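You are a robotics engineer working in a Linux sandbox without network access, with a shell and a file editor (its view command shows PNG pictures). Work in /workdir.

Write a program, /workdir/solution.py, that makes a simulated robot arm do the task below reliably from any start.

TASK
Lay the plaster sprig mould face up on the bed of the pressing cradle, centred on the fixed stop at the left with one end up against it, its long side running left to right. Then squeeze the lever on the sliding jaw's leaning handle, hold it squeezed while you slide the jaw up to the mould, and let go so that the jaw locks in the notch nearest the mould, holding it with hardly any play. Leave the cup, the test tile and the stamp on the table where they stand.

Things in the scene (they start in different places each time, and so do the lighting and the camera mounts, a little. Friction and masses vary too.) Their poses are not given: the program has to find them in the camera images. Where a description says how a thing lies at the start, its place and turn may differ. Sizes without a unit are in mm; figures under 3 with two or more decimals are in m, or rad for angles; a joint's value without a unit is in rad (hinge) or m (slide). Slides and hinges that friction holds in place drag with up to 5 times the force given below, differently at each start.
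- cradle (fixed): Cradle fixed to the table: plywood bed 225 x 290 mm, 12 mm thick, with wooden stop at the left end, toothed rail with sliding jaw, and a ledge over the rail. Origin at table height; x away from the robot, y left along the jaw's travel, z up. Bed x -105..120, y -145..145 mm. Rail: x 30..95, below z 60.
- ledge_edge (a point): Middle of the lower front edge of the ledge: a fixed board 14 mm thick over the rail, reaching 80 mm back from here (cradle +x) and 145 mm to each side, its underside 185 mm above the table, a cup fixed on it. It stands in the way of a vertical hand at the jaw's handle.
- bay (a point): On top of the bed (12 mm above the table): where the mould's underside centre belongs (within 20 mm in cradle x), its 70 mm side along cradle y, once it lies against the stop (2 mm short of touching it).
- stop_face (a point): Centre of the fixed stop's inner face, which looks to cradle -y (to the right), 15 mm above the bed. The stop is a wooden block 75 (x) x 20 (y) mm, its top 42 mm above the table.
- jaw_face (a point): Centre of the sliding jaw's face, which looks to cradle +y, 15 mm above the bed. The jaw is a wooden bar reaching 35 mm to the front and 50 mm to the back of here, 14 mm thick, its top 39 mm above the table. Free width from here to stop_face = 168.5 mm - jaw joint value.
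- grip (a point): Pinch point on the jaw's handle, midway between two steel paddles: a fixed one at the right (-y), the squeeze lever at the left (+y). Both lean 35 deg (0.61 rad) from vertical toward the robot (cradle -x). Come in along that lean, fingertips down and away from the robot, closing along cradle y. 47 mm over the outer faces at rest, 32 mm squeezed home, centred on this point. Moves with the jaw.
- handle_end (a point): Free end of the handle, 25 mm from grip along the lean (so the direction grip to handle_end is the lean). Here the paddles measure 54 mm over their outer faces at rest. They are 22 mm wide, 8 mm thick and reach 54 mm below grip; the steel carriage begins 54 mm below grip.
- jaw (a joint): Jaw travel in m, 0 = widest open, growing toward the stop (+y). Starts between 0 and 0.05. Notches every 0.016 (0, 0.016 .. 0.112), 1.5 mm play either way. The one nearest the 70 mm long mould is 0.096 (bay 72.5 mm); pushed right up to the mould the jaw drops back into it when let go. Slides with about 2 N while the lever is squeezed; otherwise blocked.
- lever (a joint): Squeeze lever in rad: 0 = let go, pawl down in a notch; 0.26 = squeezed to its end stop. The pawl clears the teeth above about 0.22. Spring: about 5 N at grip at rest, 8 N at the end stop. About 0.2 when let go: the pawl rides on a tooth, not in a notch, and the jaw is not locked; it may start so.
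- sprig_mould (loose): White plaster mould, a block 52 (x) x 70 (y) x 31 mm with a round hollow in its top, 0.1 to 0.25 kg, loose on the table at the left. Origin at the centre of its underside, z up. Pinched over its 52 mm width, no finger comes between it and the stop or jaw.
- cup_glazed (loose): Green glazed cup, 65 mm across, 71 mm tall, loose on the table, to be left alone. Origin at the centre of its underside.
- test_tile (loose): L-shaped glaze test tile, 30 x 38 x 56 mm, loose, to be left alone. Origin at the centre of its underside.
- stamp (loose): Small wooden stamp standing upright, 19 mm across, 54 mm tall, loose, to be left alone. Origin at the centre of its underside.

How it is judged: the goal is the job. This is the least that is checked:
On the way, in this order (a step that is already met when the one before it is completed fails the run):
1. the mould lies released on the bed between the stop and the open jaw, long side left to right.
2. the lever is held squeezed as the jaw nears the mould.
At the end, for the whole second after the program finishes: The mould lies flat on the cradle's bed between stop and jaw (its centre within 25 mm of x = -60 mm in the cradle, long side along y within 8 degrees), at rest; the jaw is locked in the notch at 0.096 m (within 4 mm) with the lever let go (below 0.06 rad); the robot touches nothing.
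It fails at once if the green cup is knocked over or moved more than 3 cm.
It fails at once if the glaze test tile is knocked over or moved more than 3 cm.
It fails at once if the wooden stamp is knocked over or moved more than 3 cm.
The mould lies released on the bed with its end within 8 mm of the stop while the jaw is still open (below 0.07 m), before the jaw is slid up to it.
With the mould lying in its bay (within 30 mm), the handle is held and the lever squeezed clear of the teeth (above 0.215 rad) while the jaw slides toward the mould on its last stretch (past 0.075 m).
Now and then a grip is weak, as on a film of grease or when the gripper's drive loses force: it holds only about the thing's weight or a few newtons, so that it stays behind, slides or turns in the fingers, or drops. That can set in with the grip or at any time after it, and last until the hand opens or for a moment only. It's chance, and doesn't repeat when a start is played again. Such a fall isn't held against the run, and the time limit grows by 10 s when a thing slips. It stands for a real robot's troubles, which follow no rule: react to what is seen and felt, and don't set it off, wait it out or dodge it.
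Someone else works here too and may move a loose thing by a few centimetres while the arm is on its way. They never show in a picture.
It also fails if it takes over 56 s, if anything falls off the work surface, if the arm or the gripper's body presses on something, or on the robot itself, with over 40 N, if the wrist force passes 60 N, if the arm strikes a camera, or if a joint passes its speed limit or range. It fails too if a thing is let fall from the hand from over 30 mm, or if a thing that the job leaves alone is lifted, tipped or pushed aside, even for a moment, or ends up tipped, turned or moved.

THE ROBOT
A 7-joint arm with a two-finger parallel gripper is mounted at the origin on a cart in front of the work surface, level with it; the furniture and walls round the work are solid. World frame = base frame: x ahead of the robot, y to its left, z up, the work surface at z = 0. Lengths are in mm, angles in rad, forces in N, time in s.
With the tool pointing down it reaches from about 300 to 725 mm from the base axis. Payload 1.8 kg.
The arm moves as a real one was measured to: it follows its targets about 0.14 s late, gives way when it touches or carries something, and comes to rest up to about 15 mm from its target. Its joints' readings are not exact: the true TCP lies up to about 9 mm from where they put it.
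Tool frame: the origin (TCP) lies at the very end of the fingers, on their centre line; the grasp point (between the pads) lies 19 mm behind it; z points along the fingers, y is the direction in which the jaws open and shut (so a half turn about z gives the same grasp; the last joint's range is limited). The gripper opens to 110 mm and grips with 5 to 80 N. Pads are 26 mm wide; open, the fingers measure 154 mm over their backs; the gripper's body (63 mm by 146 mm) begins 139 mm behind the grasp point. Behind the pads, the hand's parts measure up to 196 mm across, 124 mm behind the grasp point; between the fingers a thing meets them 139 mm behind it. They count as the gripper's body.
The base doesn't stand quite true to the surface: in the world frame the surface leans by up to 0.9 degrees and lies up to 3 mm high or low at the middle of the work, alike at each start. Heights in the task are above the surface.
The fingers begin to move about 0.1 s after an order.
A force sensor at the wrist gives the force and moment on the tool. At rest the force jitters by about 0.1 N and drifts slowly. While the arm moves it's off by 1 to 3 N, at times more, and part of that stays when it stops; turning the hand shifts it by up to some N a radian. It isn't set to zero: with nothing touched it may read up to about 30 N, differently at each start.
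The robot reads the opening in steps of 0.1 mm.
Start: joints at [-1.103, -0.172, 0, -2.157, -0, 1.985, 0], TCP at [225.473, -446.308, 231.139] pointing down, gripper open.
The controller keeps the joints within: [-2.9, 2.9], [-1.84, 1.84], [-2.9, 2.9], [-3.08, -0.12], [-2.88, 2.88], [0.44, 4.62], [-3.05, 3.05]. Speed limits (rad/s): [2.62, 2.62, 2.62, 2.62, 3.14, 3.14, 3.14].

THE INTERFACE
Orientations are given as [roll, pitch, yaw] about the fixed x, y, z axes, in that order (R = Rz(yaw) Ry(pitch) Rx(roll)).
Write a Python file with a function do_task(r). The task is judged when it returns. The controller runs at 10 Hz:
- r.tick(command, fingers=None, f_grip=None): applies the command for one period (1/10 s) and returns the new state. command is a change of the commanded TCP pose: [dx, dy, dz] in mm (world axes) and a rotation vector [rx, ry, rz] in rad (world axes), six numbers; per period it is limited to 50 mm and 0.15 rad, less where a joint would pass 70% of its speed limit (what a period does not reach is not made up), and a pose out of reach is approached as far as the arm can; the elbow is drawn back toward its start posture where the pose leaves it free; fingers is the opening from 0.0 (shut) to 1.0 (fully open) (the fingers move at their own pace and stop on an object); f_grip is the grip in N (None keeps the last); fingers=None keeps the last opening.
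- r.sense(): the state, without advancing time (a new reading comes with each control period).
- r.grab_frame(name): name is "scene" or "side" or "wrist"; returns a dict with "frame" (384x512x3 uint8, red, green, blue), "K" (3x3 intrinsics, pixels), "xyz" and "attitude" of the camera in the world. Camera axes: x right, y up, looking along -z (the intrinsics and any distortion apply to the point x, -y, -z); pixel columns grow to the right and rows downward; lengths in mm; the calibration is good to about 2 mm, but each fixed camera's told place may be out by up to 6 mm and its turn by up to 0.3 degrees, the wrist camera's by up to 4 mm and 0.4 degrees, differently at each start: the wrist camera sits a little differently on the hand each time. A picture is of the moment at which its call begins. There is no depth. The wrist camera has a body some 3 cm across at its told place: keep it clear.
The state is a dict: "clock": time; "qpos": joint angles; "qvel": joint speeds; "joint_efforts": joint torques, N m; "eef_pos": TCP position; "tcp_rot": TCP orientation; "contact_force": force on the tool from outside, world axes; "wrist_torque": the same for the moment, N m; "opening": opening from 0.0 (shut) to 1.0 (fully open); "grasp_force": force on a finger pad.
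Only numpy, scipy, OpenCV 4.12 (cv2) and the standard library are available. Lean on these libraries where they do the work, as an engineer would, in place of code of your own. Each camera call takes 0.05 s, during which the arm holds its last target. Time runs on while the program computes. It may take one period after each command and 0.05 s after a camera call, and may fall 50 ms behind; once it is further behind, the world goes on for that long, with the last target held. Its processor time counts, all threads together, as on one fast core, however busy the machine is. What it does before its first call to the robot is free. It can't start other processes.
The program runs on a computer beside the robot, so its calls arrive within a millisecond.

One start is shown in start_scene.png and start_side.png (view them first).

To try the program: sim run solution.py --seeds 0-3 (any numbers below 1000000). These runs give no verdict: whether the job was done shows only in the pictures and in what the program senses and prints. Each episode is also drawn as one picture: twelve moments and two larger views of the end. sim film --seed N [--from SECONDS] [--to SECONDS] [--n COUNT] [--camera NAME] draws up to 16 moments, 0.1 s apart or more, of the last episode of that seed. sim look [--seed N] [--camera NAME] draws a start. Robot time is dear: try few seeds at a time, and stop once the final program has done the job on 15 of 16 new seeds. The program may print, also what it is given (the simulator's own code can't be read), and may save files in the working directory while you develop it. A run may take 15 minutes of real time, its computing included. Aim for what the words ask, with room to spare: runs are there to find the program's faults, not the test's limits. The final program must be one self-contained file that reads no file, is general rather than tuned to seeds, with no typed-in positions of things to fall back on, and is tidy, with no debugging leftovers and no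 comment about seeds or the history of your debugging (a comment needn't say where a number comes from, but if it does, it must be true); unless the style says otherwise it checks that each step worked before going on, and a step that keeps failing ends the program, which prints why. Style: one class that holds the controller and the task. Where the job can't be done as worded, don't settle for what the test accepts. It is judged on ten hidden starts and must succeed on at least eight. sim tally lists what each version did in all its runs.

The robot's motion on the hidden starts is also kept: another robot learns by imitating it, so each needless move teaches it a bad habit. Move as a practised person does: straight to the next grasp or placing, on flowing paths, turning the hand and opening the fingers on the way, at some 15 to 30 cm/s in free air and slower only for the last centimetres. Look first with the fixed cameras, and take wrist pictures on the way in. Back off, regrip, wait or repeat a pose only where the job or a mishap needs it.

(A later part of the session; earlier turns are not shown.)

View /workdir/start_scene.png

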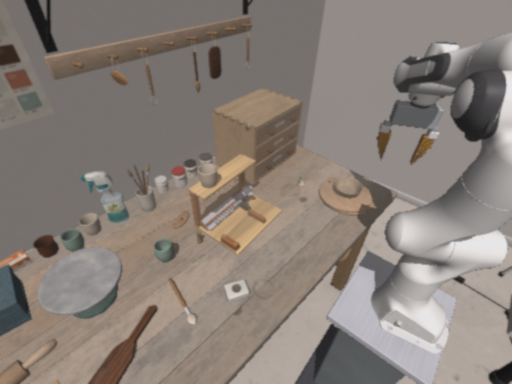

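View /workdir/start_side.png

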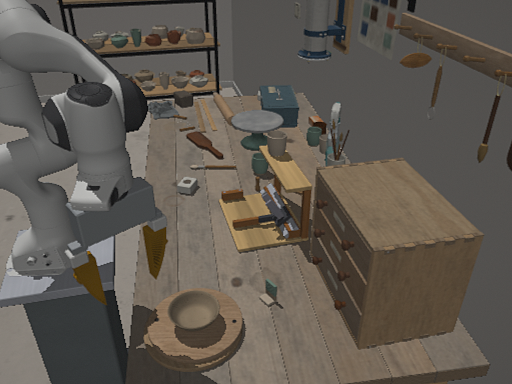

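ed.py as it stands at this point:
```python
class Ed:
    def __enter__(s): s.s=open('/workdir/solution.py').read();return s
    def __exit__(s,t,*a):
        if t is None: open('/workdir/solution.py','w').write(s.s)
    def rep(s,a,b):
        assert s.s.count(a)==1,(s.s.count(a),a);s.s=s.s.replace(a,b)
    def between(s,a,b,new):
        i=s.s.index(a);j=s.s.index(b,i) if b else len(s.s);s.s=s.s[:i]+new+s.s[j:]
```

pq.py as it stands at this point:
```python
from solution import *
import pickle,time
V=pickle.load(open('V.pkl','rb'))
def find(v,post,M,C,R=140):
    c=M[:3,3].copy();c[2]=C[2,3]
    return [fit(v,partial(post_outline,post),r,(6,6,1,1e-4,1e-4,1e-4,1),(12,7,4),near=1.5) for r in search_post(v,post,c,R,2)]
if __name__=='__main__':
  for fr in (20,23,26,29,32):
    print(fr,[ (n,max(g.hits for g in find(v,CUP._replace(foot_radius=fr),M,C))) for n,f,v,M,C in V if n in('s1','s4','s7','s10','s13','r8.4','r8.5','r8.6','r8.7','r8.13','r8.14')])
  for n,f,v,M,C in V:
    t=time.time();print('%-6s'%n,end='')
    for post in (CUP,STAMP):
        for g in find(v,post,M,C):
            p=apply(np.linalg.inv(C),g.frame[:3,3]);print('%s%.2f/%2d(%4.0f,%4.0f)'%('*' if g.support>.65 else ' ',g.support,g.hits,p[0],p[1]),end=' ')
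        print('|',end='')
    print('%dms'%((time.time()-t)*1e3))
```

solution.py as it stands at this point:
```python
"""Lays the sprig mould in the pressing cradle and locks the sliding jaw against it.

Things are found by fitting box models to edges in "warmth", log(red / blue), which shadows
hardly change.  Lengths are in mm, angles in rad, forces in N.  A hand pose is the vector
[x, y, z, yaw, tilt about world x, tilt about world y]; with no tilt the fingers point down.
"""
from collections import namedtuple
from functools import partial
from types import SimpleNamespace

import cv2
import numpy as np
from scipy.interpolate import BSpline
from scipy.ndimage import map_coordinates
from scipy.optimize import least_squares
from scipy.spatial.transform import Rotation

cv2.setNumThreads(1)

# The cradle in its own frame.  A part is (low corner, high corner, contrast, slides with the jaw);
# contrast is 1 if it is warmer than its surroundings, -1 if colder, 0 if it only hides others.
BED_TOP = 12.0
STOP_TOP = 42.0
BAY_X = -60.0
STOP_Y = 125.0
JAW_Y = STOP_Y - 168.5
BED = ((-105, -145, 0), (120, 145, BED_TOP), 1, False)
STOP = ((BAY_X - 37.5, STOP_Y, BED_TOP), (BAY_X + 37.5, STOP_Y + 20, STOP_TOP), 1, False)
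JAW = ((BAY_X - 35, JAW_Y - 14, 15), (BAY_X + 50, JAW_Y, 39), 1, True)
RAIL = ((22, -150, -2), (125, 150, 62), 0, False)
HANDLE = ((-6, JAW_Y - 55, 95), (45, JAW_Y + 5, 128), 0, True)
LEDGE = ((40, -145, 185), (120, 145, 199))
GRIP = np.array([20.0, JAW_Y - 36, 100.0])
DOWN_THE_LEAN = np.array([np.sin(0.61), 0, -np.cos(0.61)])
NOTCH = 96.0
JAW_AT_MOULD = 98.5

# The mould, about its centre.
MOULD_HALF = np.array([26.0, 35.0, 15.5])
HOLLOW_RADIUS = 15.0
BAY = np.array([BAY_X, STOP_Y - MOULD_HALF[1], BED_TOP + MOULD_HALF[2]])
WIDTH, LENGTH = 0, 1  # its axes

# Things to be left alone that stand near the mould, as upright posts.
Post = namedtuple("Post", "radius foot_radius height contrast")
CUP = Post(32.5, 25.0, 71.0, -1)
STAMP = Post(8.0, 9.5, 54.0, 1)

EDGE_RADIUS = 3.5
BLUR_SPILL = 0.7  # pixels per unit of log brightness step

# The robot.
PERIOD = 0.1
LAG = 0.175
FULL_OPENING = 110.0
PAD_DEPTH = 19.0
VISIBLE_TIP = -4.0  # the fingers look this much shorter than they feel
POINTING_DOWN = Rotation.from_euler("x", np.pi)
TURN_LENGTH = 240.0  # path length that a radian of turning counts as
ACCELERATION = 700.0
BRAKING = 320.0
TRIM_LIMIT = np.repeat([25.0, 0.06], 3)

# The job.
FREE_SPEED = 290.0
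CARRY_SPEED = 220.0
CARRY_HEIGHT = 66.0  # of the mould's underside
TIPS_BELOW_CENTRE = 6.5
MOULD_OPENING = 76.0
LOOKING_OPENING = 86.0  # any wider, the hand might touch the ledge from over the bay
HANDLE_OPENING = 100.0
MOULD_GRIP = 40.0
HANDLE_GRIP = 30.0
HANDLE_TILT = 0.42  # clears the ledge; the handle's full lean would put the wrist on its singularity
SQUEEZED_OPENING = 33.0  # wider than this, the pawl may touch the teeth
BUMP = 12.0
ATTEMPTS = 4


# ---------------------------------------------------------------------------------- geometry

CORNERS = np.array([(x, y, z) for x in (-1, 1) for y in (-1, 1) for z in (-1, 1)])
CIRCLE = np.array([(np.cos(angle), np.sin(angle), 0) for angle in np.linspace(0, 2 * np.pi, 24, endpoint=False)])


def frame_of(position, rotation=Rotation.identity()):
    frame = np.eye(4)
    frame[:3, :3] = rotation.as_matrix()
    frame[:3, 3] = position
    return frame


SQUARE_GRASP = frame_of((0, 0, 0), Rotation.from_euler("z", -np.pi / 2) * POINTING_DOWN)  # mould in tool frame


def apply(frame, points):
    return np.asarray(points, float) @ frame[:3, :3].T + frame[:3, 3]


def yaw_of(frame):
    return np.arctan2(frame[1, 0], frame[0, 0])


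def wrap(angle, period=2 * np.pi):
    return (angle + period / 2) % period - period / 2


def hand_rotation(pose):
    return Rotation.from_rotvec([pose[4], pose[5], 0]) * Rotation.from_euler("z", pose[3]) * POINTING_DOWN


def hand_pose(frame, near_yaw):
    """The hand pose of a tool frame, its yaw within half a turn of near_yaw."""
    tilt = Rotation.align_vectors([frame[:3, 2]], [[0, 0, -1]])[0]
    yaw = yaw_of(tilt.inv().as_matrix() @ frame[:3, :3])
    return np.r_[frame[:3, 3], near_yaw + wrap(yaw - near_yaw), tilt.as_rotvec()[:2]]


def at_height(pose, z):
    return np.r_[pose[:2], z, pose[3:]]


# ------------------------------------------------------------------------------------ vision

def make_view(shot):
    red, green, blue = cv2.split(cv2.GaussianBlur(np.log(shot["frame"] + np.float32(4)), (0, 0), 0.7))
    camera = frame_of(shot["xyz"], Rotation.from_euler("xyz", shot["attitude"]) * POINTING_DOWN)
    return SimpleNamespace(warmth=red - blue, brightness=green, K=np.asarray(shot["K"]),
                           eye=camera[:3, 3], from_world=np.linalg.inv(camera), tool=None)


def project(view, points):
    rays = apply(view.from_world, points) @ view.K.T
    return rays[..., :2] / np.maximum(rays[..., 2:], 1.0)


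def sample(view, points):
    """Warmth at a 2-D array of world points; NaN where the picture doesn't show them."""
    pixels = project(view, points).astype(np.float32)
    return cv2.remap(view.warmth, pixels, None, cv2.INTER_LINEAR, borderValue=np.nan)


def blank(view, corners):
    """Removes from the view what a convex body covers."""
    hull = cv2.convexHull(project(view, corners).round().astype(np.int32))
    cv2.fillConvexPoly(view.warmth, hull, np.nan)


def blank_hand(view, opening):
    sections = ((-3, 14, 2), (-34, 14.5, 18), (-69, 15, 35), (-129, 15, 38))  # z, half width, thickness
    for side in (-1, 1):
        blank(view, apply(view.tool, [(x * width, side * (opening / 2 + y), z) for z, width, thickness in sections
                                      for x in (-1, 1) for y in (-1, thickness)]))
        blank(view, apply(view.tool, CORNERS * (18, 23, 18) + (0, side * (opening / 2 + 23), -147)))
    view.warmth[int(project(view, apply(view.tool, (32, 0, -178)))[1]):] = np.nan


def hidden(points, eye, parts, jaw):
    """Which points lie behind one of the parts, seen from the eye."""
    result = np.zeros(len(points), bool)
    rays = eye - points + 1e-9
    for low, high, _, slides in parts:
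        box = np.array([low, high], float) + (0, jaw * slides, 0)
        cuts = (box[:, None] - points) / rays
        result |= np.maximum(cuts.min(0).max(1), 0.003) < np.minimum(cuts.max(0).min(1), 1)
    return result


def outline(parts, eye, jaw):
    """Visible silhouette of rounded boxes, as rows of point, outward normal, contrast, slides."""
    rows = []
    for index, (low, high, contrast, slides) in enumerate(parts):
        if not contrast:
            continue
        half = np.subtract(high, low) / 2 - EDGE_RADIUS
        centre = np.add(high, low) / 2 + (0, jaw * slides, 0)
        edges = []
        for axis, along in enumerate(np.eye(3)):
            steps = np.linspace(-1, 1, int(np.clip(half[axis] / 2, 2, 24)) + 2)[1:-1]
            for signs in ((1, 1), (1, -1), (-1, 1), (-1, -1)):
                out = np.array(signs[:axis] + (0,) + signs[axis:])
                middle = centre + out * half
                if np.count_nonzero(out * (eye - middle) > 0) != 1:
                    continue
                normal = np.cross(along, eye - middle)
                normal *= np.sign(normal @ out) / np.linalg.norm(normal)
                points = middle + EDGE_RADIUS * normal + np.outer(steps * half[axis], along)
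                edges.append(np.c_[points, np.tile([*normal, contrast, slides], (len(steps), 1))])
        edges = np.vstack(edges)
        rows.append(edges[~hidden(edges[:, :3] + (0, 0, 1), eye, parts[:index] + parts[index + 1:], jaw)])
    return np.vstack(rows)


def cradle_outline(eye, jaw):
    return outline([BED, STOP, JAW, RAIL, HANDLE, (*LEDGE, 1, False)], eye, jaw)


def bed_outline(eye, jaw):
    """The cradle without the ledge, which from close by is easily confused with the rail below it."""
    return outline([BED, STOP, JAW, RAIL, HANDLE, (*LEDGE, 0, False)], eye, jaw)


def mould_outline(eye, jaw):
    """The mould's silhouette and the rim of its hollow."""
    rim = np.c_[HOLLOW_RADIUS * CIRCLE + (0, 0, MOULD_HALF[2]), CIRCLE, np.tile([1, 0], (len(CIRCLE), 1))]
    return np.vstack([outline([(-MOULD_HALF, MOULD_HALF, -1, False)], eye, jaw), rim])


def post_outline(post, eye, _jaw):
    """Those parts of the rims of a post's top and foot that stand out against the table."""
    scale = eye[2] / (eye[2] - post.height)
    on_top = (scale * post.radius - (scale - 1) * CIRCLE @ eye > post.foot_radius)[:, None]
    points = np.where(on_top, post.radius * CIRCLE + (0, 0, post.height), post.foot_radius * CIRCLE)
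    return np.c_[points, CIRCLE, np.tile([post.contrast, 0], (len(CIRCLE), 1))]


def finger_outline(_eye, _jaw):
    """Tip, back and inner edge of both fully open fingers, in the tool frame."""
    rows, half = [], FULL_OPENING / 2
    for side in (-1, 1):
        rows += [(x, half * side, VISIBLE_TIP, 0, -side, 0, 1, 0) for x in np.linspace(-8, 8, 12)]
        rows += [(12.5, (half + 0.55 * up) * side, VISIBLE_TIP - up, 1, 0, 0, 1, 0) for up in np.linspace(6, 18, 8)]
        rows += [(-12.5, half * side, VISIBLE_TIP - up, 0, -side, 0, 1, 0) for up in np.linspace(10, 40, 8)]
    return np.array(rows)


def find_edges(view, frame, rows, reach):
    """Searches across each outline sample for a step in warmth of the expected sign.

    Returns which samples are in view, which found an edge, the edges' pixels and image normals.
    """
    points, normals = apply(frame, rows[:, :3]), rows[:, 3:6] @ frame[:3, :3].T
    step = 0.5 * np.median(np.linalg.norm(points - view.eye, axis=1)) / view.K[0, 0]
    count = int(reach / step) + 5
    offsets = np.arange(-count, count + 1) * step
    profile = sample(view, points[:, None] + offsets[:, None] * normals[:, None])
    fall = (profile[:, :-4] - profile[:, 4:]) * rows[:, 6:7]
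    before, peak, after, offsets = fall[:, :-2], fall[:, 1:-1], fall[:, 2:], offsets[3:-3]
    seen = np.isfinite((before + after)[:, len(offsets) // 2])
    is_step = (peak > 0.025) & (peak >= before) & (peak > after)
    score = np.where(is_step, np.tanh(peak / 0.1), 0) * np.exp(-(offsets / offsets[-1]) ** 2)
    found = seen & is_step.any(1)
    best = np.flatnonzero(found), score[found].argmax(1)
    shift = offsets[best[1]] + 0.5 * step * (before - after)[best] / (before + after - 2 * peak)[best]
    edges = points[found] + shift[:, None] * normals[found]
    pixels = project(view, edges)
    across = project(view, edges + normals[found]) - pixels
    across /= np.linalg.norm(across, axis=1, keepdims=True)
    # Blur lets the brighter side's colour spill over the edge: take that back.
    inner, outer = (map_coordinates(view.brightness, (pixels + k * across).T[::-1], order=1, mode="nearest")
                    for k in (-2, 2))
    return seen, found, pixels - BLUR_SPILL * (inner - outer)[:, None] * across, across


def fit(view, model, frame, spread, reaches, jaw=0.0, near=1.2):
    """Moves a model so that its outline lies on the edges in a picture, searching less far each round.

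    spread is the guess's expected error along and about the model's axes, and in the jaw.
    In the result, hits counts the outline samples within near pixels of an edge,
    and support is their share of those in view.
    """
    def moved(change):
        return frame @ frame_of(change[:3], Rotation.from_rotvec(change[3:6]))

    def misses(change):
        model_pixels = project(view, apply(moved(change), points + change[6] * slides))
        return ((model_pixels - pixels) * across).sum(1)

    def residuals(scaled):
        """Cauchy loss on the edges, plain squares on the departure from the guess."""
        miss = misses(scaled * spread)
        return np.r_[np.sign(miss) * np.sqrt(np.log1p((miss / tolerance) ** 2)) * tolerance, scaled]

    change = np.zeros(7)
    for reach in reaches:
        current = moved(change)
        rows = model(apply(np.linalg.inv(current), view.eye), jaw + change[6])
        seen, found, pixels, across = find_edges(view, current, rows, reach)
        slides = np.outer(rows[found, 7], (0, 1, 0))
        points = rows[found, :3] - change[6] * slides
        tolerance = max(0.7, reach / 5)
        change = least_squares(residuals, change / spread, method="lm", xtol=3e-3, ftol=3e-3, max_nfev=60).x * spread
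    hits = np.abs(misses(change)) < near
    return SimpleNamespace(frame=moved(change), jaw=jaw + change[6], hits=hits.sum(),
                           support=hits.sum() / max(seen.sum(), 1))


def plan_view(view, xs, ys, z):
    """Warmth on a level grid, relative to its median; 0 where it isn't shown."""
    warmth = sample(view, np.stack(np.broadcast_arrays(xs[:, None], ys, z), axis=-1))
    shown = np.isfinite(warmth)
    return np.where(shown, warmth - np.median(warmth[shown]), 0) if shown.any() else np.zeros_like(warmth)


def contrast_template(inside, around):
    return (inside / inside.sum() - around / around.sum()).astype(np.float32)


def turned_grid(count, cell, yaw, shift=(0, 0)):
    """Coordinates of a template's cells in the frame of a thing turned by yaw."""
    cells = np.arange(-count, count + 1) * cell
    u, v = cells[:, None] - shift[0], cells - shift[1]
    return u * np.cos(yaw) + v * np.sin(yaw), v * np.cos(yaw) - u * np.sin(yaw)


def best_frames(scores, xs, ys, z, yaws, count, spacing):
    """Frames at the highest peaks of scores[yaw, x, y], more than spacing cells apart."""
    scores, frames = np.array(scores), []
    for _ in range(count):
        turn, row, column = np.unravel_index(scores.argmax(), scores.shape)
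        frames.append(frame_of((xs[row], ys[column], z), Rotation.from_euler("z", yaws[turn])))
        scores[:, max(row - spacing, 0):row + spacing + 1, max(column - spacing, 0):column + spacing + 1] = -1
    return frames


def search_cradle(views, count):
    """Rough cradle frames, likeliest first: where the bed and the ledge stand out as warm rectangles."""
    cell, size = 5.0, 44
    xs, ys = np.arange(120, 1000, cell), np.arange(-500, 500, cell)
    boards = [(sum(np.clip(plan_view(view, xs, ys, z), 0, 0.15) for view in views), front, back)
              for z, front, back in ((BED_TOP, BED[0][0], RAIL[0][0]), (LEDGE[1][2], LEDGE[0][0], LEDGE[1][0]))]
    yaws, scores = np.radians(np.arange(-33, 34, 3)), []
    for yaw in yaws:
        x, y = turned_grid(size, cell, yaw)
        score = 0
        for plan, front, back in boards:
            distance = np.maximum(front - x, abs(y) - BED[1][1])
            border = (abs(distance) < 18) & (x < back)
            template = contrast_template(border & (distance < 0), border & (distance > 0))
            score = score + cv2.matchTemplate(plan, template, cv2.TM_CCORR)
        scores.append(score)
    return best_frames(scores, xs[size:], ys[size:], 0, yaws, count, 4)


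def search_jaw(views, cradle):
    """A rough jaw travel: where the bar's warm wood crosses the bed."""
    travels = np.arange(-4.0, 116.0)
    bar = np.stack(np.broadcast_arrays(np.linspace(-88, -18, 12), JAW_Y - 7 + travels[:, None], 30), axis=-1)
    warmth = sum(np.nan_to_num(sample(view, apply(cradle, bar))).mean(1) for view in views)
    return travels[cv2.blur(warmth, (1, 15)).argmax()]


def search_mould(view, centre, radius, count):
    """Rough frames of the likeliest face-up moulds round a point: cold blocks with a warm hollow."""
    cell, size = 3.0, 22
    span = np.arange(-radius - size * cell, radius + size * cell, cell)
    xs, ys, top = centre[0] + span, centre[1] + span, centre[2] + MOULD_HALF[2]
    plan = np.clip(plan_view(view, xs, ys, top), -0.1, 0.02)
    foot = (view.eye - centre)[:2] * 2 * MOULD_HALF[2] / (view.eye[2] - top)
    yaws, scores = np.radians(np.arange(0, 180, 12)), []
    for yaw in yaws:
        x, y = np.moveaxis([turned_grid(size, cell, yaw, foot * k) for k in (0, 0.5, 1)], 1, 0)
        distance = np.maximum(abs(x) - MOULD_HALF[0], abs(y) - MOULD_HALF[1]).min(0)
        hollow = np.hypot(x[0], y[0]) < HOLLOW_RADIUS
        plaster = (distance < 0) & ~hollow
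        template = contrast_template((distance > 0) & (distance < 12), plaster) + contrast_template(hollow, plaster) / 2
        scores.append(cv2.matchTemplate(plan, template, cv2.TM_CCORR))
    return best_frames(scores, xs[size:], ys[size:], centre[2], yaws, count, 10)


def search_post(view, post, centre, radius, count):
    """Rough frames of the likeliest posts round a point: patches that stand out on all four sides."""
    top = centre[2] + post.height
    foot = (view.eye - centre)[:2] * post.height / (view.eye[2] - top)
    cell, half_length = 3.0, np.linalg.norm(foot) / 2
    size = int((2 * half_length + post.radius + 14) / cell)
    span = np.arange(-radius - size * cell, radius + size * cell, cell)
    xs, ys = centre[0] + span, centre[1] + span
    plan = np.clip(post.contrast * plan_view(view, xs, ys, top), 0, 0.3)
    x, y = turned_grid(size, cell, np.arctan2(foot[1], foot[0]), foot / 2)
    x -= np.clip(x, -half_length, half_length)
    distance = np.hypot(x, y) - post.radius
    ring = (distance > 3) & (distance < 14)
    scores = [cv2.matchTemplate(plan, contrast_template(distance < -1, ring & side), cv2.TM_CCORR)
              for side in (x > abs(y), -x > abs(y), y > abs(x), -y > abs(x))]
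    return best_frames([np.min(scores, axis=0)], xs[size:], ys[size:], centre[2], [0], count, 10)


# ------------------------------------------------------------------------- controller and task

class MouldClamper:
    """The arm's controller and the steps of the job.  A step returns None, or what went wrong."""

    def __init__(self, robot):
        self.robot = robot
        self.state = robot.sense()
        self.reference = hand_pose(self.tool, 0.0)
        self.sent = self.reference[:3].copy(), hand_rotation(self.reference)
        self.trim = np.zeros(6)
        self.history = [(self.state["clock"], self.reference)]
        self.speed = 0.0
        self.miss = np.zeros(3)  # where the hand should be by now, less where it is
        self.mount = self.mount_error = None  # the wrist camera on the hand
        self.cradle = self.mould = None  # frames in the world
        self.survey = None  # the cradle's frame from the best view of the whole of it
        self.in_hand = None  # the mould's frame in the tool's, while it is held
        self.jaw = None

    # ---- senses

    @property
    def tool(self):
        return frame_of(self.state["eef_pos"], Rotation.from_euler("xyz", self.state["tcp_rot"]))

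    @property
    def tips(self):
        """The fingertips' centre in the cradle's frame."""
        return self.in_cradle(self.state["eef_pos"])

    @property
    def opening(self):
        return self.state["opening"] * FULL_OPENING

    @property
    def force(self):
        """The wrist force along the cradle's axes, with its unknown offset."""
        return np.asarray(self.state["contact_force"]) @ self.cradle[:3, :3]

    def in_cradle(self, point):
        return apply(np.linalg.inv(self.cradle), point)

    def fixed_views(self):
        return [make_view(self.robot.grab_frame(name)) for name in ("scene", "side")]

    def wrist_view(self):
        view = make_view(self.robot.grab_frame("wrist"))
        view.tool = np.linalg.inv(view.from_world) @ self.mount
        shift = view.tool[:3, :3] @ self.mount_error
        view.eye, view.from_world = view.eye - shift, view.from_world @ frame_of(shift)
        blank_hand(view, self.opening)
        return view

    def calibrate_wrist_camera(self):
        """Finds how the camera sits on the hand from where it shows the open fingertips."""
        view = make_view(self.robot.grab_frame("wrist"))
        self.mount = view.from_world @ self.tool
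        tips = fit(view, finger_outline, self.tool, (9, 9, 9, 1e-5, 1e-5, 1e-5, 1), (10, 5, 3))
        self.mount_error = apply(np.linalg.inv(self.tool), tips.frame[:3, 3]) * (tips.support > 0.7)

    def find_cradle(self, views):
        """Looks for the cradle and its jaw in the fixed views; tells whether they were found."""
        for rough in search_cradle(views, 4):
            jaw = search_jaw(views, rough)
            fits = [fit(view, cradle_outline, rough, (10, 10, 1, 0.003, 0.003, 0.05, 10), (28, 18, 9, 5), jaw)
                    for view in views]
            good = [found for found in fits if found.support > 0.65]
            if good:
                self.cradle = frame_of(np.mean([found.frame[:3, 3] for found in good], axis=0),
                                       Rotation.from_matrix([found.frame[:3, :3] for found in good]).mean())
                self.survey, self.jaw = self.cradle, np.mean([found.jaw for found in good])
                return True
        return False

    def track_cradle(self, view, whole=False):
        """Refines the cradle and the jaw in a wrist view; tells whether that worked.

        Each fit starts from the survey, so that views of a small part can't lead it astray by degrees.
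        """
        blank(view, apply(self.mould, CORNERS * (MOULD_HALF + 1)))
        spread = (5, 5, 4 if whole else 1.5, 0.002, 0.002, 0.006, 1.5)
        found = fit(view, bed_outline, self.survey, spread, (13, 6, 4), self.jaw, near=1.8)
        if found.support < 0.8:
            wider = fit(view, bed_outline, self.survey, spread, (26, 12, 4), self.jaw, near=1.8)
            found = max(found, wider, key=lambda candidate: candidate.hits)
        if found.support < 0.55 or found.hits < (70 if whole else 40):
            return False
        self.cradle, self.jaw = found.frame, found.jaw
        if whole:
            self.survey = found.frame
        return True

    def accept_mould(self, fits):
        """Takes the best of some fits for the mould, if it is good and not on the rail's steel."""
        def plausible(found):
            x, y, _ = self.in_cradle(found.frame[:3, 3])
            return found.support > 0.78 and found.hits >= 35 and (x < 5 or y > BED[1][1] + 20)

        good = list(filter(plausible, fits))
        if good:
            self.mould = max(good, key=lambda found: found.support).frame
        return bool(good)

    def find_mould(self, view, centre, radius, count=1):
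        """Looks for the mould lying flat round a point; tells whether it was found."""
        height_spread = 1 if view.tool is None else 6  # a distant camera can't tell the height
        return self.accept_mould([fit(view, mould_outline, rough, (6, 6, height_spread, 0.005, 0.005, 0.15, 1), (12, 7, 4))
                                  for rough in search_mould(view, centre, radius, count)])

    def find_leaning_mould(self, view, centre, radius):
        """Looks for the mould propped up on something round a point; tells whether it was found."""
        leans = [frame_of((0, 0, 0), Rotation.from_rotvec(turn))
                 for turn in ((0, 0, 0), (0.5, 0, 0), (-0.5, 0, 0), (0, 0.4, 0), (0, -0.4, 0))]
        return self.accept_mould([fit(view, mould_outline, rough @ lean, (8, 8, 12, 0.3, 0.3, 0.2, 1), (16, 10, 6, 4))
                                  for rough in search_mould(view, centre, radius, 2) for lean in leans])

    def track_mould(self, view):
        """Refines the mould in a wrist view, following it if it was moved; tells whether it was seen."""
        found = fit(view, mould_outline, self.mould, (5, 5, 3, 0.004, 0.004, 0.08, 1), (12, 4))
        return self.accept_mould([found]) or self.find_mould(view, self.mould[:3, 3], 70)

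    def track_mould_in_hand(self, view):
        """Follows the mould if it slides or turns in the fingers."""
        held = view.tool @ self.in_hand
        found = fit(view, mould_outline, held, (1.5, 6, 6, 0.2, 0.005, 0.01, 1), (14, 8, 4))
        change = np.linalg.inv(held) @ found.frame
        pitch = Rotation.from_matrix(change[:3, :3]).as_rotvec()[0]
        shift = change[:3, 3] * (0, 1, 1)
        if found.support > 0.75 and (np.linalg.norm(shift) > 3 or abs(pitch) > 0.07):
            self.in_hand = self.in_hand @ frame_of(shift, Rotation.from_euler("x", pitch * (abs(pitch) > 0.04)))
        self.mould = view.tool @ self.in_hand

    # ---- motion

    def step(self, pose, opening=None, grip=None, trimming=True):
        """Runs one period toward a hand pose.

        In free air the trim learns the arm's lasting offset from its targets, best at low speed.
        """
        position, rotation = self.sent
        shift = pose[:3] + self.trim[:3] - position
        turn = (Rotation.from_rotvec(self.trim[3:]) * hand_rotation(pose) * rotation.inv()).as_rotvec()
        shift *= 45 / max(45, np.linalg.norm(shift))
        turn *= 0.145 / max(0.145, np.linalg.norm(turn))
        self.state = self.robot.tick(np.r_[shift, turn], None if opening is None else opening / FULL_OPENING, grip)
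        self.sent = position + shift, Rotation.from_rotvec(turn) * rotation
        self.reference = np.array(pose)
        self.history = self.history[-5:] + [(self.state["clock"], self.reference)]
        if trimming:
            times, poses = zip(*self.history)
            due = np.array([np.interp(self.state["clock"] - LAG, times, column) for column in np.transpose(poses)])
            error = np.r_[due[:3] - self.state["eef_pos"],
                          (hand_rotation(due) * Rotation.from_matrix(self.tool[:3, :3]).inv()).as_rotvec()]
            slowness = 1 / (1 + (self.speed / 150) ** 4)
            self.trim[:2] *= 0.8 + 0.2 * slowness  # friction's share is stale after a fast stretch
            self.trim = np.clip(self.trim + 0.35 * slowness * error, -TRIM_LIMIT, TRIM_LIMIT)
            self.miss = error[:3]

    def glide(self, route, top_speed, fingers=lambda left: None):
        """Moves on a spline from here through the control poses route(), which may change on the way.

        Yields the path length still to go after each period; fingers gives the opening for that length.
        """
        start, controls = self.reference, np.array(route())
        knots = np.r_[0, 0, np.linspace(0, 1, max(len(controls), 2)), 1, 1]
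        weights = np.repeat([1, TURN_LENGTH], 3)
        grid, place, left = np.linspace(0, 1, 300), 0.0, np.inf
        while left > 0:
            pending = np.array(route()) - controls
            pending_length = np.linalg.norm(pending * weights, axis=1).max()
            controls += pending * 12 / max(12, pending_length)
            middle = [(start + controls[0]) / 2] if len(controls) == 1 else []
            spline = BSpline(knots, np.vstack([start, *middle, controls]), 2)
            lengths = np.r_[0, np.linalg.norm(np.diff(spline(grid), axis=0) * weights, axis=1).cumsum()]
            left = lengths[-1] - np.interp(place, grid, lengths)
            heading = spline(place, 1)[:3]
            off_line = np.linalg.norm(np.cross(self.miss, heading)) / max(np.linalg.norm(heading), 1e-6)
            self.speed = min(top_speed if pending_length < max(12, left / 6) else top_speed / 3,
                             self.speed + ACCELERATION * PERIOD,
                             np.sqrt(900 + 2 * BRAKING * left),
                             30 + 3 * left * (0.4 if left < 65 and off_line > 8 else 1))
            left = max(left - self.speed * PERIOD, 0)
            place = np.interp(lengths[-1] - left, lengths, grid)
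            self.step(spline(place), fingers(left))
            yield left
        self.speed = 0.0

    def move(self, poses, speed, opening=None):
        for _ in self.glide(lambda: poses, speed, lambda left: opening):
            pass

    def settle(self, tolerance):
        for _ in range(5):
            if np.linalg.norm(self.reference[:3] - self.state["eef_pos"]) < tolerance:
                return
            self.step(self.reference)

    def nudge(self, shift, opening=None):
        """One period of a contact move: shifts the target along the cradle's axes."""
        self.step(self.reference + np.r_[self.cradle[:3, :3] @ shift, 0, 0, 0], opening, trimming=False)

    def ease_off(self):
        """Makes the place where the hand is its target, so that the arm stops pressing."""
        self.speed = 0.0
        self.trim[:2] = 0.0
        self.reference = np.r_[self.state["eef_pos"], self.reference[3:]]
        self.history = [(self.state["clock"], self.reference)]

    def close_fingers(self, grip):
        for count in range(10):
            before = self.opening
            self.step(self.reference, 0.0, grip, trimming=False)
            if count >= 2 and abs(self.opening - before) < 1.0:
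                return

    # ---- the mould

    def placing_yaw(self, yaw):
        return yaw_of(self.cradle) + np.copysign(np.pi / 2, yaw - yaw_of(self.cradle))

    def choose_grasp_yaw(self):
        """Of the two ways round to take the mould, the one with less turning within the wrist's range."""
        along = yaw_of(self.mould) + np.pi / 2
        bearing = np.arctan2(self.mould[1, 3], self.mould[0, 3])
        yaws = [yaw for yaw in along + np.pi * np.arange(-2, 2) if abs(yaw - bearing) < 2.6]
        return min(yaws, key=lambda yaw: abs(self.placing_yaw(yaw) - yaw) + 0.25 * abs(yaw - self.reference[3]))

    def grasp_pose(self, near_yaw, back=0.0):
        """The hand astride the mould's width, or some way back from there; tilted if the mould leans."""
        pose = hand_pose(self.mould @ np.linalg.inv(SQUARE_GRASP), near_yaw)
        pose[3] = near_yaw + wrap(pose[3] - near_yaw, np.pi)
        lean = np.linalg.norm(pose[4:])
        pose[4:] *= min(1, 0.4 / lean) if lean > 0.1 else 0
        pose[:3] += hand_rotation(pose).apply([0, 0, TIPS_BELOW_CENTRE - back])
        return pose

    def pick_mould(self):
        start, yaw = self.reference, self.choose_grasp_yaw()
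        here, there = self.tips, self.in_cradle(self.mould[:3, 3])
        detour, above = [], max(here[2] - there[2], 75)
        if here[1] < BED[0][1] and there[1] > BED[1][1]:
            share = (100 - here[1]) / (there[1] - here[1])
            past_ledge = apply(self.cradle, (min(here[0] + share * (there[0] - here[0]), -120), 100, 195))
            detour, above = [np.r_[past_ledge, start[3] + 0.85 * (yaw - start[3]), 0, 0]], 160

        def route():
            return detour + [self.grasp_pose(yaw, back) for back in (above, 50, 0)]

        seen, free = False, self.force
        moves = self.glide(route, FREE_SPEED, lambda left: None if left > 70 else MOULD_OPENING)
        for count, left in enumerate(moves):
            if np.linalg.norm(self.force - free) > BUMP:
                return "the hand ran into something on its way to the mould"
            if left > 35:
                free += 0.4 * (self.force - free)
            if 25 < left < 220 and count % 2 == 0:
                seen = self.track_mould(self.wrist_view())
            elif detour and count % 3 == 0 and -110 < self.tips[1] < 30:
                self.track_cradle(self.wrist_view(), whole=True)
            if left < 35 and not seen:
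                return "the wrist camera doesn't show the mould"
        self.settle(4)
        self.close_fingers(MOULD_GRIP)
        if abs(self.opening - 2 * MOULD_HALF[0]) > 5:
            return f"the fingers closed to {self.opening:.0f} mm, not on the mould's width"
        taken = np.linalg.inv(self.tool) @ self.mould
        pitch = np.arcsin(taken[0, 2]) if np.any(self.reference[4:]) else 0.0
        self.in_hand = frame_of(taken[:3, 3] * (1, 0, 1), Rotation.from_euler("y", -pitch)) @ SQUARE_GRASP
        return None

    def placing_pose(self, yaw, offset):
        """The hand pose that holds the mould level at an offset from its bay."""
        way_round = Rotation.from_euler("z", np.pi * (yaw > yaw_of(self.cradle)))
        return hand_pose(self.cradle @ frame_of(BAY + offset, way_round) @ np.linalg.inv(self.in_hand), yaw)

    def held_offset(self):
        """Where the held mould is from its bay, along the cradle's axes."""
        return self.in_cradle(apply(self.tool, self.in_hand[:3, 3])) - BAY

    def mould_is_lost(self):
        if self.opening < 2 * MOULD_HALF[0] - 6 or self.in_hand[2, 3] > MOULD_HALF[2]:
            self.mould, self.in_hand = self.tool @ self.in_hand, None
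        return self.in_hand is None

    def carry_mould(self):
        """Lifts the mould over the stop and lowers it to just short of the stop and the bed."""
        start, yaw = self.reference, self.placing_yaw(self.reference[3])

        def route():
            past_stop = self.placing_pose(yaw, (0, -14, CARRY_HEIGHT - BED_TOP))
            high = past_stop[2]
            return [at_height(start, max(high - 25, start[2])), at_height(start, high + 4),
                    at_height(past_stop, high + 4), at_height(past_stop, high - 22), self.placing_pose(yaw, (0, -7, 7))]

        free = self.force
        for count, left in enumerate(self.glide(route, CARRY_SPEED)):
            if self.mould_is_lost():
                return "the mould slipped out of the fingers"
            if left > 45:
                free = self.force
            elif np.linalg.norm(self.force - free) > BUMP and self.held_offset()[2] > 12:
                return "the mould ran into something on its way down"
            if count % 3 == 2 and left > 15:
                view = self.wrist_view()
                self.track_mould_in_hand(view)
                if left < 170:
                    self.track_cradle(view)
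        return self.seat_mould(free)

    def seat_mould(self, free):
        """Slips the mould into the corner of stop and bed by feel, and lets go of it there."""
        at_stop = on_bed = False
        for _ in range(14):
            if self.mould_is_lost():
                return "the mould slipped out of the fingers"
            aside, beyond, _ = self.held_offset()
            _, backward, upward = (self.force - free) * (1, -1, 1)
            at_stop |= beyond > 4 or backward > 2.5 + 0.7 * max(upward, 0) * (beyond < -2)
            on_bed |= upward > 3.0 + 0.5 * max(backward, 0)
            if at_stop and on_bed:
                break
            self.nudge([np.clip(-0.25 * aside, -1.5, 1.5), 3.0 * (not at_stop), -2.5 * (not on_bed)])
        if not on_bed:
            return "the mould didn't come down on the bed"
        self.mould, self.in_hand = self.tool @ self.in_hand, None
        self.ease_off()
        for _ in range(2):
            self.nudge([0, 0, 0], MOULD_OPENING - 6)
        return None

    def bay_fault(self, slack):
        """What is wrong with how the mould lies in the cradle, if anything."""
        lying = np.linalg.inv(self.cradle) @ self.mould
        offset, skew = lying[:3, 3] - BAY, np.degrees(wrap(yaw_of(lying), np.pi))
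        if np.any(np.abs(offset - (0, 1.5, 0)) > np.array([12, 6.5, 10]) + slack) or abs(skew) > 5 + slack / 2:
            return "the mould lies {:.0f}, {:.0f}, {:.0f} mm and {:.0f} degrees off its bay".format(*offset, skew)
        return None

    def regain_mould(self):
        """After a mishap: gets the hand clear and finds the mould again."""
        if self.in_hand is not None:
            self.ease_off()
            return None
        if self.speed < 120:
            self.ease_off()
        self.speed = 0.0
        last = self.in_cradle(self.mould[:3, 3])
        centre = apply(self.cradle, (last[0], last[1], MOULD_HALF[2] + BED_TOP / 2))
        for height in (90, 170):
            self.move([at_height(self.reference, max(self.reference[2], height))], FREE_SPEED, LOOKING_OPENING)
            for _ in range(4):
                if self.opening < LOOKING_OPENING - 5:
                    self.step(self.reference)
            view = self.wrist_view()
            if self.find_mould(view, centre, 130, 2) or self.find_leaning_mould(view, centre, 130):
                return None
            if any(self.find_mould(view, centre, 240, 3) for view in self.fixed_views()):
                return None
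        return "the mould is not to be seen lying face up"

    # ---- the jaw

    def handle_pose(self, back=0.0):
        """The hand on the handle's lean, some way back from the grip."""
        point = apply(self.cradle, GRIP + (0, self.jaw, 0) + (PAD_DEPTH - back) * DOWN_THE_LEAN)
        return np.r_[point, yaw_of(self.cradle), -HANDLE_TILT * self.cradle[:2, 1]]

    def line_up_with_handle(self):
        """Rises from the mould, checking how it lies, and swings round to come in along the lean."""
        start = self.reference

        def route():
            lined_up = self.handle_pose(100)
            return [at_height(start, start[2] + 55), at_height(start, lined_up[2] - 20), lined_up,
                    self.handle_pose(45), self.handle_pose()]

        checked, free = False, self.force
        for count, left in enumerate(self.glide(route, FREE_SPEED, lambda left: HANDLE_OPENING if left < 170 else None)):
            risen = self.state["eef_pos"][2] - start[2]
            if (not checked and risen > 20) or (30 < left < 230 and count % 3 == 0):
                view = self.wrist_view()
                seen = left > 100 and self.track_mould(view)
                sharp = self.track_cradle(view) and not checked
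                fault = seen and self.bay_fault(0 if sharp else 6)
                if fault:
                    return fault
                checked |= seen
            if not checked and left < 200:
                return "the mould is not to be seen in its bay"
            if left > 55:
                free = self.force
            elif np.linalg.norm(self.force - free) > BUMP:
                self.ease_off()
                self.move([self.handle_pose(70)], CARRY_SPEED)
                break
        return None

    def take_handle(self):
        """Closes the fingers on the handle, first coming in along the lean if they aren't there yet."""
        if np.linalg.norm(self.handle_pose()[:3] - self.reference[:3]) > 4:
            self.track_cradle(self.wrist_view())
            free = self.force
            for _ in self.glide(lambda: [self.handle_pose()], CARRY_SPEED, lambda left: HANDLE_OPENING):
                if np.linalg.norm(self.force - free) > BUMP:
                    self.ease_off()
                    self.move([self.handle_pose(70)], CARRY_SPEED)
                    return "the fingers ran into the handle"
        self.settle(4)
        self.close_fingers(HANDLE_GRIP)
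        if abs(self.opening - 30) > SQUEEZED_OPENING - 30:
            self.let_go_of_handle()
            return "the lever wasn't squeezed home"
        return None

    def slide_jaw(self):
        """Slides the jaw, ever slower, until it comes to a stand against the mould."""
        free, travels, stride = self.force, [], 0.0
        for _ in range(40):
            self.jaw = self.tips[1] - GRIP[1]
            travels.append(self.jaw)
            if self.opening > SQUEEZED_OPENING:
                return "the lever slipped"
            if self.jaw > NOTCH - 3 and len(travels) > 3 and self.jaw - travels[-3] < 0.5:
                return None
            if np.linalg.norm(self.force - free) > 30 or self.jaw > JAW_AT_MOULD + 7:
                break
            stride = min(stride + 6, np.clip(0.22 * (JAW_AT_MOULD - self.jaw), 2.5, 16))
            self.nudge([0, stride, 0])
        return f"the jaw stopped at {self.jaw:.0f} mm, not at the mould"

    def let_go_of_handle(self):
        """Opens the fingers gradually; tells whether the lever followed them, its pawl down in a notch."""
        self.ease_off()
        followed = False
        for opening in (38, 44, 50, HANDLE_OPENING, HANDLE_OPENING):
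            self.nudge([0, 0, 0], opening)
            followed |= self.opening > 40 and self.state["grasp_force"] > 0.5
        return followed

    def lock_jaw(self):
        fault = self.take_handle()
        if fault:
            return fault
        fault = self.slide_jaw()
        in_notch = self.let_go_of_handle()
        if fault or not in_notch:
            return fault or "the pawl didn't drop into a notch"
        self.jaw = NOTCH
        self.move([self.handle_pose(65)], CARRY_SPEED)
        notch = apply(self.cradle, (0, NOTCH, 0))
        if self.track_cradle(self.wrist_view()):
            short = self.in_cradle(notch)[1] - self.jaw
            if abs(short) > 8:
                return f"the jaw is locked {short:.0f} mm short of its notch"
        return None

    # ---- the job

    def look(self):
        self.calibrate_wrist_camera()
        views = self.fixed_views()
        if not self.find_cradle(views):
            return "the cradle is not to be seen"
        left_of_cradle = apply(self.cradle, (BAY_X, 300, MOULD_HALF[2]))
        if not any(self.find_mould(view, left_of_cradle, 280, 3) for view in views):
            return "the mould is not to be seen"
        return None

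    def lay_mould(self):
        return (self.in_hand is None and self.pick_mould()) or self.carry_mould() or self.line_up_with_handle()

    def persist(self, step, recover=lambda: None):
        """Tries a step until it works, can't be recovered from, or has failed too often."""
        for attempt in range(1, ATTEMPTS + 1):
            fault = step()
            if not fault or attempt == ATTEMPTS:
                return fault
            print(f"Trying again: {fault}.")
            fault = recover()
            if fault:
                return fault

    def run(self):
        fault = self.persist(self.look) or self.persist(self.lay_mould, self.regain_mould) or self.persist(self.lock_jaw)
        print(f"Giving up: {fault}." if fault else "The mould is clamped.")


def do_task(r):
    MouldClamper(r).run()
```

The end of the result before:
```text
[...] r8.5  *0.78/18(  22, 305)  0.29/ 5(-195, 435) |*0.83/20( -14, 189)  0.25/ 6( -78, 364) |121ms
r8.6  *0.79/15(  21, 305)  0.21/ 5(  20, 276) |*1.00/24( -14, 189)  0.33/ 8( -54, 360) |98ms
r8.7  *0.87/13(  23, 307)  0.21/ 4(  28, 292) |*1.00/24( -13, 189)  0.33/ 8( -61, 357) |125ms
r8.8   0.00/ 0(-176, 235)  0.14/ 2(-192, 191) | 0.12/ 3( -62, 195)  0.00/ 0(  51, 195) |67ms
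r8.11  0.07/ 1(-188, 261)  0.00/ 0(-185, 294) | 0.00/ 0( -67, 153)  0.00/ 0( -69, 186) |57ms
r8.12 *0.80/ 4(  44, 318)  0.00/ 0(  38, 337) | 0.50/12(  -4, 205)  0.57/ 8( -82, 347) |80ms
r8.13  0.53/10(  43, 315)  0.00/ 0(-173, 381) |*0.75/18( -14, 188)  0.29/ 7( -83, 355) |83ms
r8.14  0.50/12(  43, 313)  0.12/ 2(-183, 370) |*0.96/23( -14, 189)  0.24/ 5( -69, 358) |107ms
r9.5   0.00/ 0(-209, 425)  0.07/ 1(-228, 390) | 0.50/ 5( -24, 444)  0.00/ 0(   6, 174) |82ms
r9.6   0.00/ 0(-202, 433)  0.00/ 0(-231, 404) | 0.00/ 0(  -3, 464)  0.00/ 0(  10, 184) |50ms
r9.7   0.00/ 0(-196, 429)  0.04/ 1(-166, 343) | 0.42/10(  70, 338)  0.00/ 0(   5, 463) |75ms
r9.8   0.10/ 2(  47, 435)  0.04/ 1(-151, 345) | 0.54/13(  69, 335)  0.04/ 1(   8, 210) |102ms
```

```bash
cd /workdir && cat > e3.py <<'E'
from ed import Ed
with Ed() as e:
    e.rep('CUP = Post(32.5, 25.0,','CUP = Post(32.5, 23.0,')
    e.rep('PAD_DEPTH = 19.0\n','PAD_DEPTH = 19.0\nPAD_WIDTH = 26.0\nFINGER_THICKNESS = 22.0\n')
    e.rep("CARRY_HEIGHT = 66.0  # of the mould's underside","CARRY_HEIGHT = CUP.height + 9  # of the mould's underside")
    e.rep('MOULD_OPENING = 76.0\n','FINGER_PLAY = 10.0  # between each open finger and the mould\nCLEARANCE = 5.0  # between a finger and a thing to be left alone\n')
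    e.rep('ATTEMPTS = 4\n','ATTEMPTS = 4\nCROWDED = "there is no room for the fingers beside the mould"\n')
    e.between('def best_frames','def search_cradle','''def best_frames(scores, xs, ys, z, yaws, count, spacing, floor=-1):
    """Frames at the highest peaks of scores[yaw, x, y] above a floor, more than spacing cells apart."""
    scores, frames = np.array(scores), []
    while len(frames) < count and scores.max() > floor:
        turn, row, column = np.unravel_index(scores.argmax(), scores.shape)
        frames.append(frame_of((xs[row], ys[column], z), Rotation.from_euler("z", yaws[turn])))
        scores[:, max(row - spacing, 0):row + spacing + 1, max(column - spacing, 0):column + spacing + 1] = floor
    return frames


''')
    e.rep('centre[2], [0], count, 10)','centre[2], [0], count, 10, floor=0.06)')
    e.rep('''        self.jaw = None

''','''        self.jaw = None
        self.posts = {}  # where those near the mould stand, in the cradle's frame

''')
    e.rep('''    # ---- motion
''','''    def find_posts(self, view):
        """Notes where the cup and the stamp stand, if the view shows them near the mould."""
        blank(view, apply(self.mould, CORNERS * (MOULD_HALF + 2)))
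        blank(view, apply(self.cradle, np.where(CORNERS < 0, BED[0], (*BED[1][:2], STOP_TOP)) + 4 * CORNERS))
        centre = apply(self.cradle, self.in_cradle(self.mould[:3, 3]) * (1, 1, 0))
        count, near = (2, 1.5) if view.tool is None else (1, 2.5)
        for post in (CUP, STAMP):
            for rough in search_post(view, post, centre, 130, count):
                found = fit(view, partial(post_outline, post), rough, (6, 6, 1, 1e-4, 1e-4, 1e-4, 1), (12, 5), near=near)
                if found.support > 0.7 and found.hits >= 10:
                    self.posts[post] = self.in_cradle(found.frame[:3, 3])
                    break

    # ---- motion
''')
    e.rep('''        if found.support > 0.75 and (np.linalg.norm(shift) > 3 or abs(pitch) > 0.07):
''','''        between_pads = apply(self.in_hand, shift)[2] < MOULD_HALF[2] + 3
        if found.support > 0.75 and between_pads and (np.linalg.norm(shift) > 3 or abs(pitch) > 0.07):
''')
    e.between('    def choose_grasp_yaw','    def placing_pose','''    def choose_grasp_yaw(self, axis):
        """Of the two ways round to take the mould, the one with less turning within the wrist's range."""
        def turning(yaw):
            return 0.25 * abs(yaw - self.reference[3]) + (axis == WIDTH) * abs(self.placing_yaw(yaw) - yaw)

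        bearing = np.arctan2(self.mould[1, 3], self.mould[0, 3])
        yaws = yaw_of(self.mould) + np.pi * (np.arange(-2, 3) + (axis == WIDTH) / 2)
        return min(yaws[abs(yaws - bearing) < 2.6], key=turning)

    def grasp_pose(self, near_yaw, back=0.0):
        """The hand astride the mould, or some way back from there; tilted if the mould leans."""
        pose = hand_pose(self.mould @ np.linalg.inv(SQUARE_GRASP), near_yaw)
        pose[3] = near_yaw + wrap(pose[3] - near_yaw, np.pi / 2)
        lean = np.linalg.norm(pose[4:])
        pose[4:] *= min(1, 0.4 / lean) if lean > 0.1 else 0
        pose[:3] += hand_rotation(pose).apply([0, 0, TIPS_BELOW_CENTRE - back])
        return pose

    def finger_room(self, axis, shift=(0, 0, 0)):
        """The least gap from a post to fingers that stand open over an axis of the (shifted) mould."""
        hand = np.full(2, PAD_WIDTH / 2)
        hand[axis] = MOULD_HALF[axis] + FINGER_PLAY + FINGER_THICKNESS
        to_mould = np.linalg.inv(self.mould) @ self.cradle
        return min((np.linalg.norm(np.maximum(abs(apply(to_mould, place - shift)[:2]) - hand, 0)) - post.radius
                    for post, place in self.posts.items()), default=np.inf)

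    def grip_mould(self, axis):
        """Comes down on the mould, watching it and what stands near, and closes over one of its axes."""
        start, yaw, size = self.reference, self.choose_grasp_yaw(axis), 2 * MOULD_HALF[axis]
        here, there = self.tips, self.in_cradle(self.mould[:3, 3])
        crossing = here[1] < BED[0][1] and there[1] > BED[1][1]
        lead_in, above = [], max(start[2] - self.mould[2, 3], 110)
        if crossing:
            share = (100 - here[1]) / (there[1] - here[1])
            past_ledge = apply(self.cradle, (min(here[0] + share * (there[0] - here[0]), -120), 100, 195))
            lead_in, above = [np.r_[past_ledge, start[3] + 0.85 * (yaw - start[3]), 0, 0]], 160
        elif start[2] < CARRY_HEIGHT:
            lead_in = [at_height(start, CARRY_HEIGHT + 25)]

        def route():
            return lead_in + [self.grasp_pose(yaw, back) for back in (above, 50, 0)]

        seen, free, view = False, self.force, None
        moves = self.glide(route, FREE_SPEED, lambda left: None if left > 125 else size + 2 * FINGER_PLAY)
        for count, left in enumerate(moves):
            if np.linalg.norm(self.force - free) > BUMP:
                return "the hand ran into something on its way to the mould"
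            if left > 35:
                free += 0.4 * (self.force - free)
            if view is not None:
                self.find_posts(view)
                view = None
                if seen and left > 45 and self.finger_room(axis) < CLEARANCE:
                    return CROWDED
            elif 25 < left < 220:
                view = self.wrist_view()
                seen = self.track_mould(view)
            elif crossing and count % 3 == 0 and -110 < self.tips[1] < 30:
                self.track_cradle(self.wrist_view(), whole=True)
            if left < 35 and not seen:
                return "the wrist camera doesn't show the mould"
        self.settle(4)
        self.close_fingers(MOULD_GRIP)
        if abs(self.opening - size) > 5:
            return f"the fingers closed to {self.opening:.0f} mm, not on the mould's {size:.0f} mm"
        return None

    def draw_mould_clear(self):
        """Slides the gripped mould over the table, away from the posts, and lets go of it."""
        y = self.in_cradle(self.mould[:3, 3])[1]
        shifts = [shift for shift in 40 * CIRCLE if y + shift[1] > min(y, BED[1][1] + 60)]
        shift = self.cradle[:3, :3] @ max(shifts, key=partial(self.finger_room, WIDTH))
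        self.move([self.reference + np.r_[shift, 0, 0, 0]], CARRY_SPEED)
        self.settle(3)
        self.mould = frame_of(shift) @ self.mould
        self.ease_off()
        for _ in range(2):
            self.nudge([0, 0, 0], 2 * (MOULD_HALF[LENGTH] + FINGER_PLAY))

    def pick_mould(self):
        """Takes the mould over its width; if a post is in the fingers' way, first moves it by its ends."""
        fault = self.grip_mould(WIDTH)
        if fault == CROWDED:
            fault = self.grip_mould(LENGTH) or self.draw_mould_clear() or self.grip_mould(WIDTH)
        if fault:
            return fault
        taken = np.linalg.inv(self.tool) @ self.mould
        pitch = np.arcsin(taken[0, 2]) if np.any(self.reference[4:]) else 0.0
        self.in_hand = frame_of(taken[:3, 3] * (1, 0, 1), Rotation.from_euler("y", -pitch)) @ SQUARE_GRASP
        return None

''')
    e.rep("if self.opening < 2 * MOULD_HALF[0] - 6 or self.in_hand[2, 3] > MOULD_HALF[2]:","if self.opening < 2 * MOULD_HALF[WIDTH] - 6:")
    e.rep("self.nudge([0, 0, 0], MOULD_OPENING - 6)","self.nudge([0, 0, 0], 2 * (MOULD_HALF[WIDTH] + FINGER_PLAY))")
    e.rep('''            return "the mould is not to be seen"
''','''            return "the mould is not to be seen"
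        self.find_posts(views[0])
''')
E
python3 e3.py; cat > pq.py <<'E'
from solution import *
import solution as S
import pickle,time
V=pickle.load(open('V.pkl','rb'))
_f=S.fit;log=[]
def f(*a,**k):
    r=_f(*a,**k);log.append('%s%.2f/%d'%('C' if a[1].args[0]==CUP else 's',r.support,r.hits));return r
S.fit=f
for n,_,v,M,C in V:
    m=MouldClamper.__new__(MouldClamper);m.mould,m.cradle,m.posts=M,C,{};log.clear()
    t=time.process_time();m.find_posts(v);t=time.process_time()-t
    print('%-6s %3dms'%(n,t*1e3),{('C' if k==CUP else 's'):p[:2].round().tolist() for k,p in m.posts.items()},'room %.0f %.0f'%(m.finger_room(0),m.finger_room(1)),*log)
E
python3 pq.py
```

```text
s0      62ms {} room inf inf s0.54/13
s1      59ms {'C': [114.0, 316.0], 's': [55.0, 189.0]} room 43 47 C1.00/24 s1.00/12
s2      42ms {} room inf inf s0.67/16
s3      38ms {} room inf inf s0.50/12
s4      60ms {'C': [78.0, 306.0], 's': [75.0, 190.0]} room 49 28 C0.96/23 s1.00/13
s5      50ms {'C': [26.0, 334.0], 's': [15.0, 213.0]} room 67 61 C0.83/20 s1.00/24
s6      17ms {} room inf inf
s7      55ms {'C': [21.0, 309.0], 's': [-13.0, 190.0]} room 1 41 C1.00/24 s1.00/18
s8      68ms {} room inf inf s0.58/14 s0.58/14
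s9      83ms {} room inf inf s0.46/11 s0.50/12
s10     53ms {'C': [-15.0, 300.0]} room 33 61 C1.00/24
s11     49ms {} room inf inf s0.29/7 s0.54/13
s12     58ms {} room inf inf s0.58/14 s0.50/12
s13     48ms {'C': [36.0, 355.0], 's': [29.0, 251.0]} room 34 65 C1.00/24 s1.00/24
s14     32ms {} room inf inf s0.67/16
s15     58ms {} room inf inf s0.58/14 s0.67/16
s16     58ms {'C': [114.0, 316.0], 's': [55.0, 189.0]} room 43 47 C1.00/24 s1.00/12
s17     16ms {} room inf inf
s18     35ms {} room inf inf s0.62/15
r0.4    13ms {} room inf inf
r0.5    11ms {} room inf inf
r0.6    20ms {} room inf inf s0.00/0
r0.7    25ms {} room inf inf s0.29/7
r0.8    35ms {} room inf inf s0.38/9
r1.4     8ms {} room inf inf
r1.5     6ms {} room inf inf
r1.6    27ms {} room inf inf C0.25/4
r1.7    10ms {} room inf inf
r2.4    31ms {} room inf inf s0.33/8
r2.5    26ms {} room inf inf s0.04/1
r2.6    10ms {} room inf inf
r2.7    10ms {} room inf inf
r3.4    25ms {'s': [53.0, 187.0]} room 40 84 s1.00/24
r3.5    48ms {'C': [111.0, 314.0], 's': [53.0, 188.0]} room 40 44 C0.88/14 s1.00/24
r3.6    59ms {'s': [54.0, 186.0]} room 42 85 C0.33/6 s0.86/12
r5.4    11ms {} room inf inf
r5.5    10ms {} room inf inf
r5.6    10ms {} room inf inf
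r5.7    10ms {} room inf inf
r6.4    12ms {} room inf inf
r6.5    11ms {} room inf inf
r6.6    17ms {} room inf inf s0.00/0
r6.7    46ms {} room inf inf C0.00/0 s0.33/8
r7.4    13ms {} room inf inf
r7.5    11ms {} room inf inf
r7.6    10ms {} room inf inf
r7.7    11ms {} room inf inf
r7.10   12ms {} room inf inf
r7.11   14ms {} room inf inf
r7.12   13ms {} room inf inf
r7.13   13ms {} room inf inf
r8.4    73ms {'C': [22.0, 307.0]} room -19 24 C0.95/18 s0.50/12
r8.5    76ms {'C': [21.0, 305.0], 's': [-14.0, 189.0]} room -18 25 C0.96/22 s1.00/24
r8.6    62ms {'C': [21.0, 304.0], 's': [-14.0, 189.0]} room -19 25 C0.84/16 s1.00/24
r8.7    57ms {'C': [23.0, 305.0], 's': [-15.0, 190.0]} room -16 27 C0.87/13 s0.75/18
r8.8    26ms {} room inf inf
r8.11   13ms {} room inf inf
r8.12   46ms {} room inf inf s0.50/12
r8.13   62ms {'C': [43.0, 316.0], 's': [-13.0, 188.0]} room 16 37 C0.84/16 s1.00/24
r8.14   64ms {'C': [43.0, 313.0], 's': [-14.0, 189.0]} room 16 36 C0.83/20 s0.96/23
r9.5    13ms {} room inf inf
r9.6    10ms {} room inf inf
r9.7     9ms {} room inf inf
r9.8    10ms {} room inf inf
```

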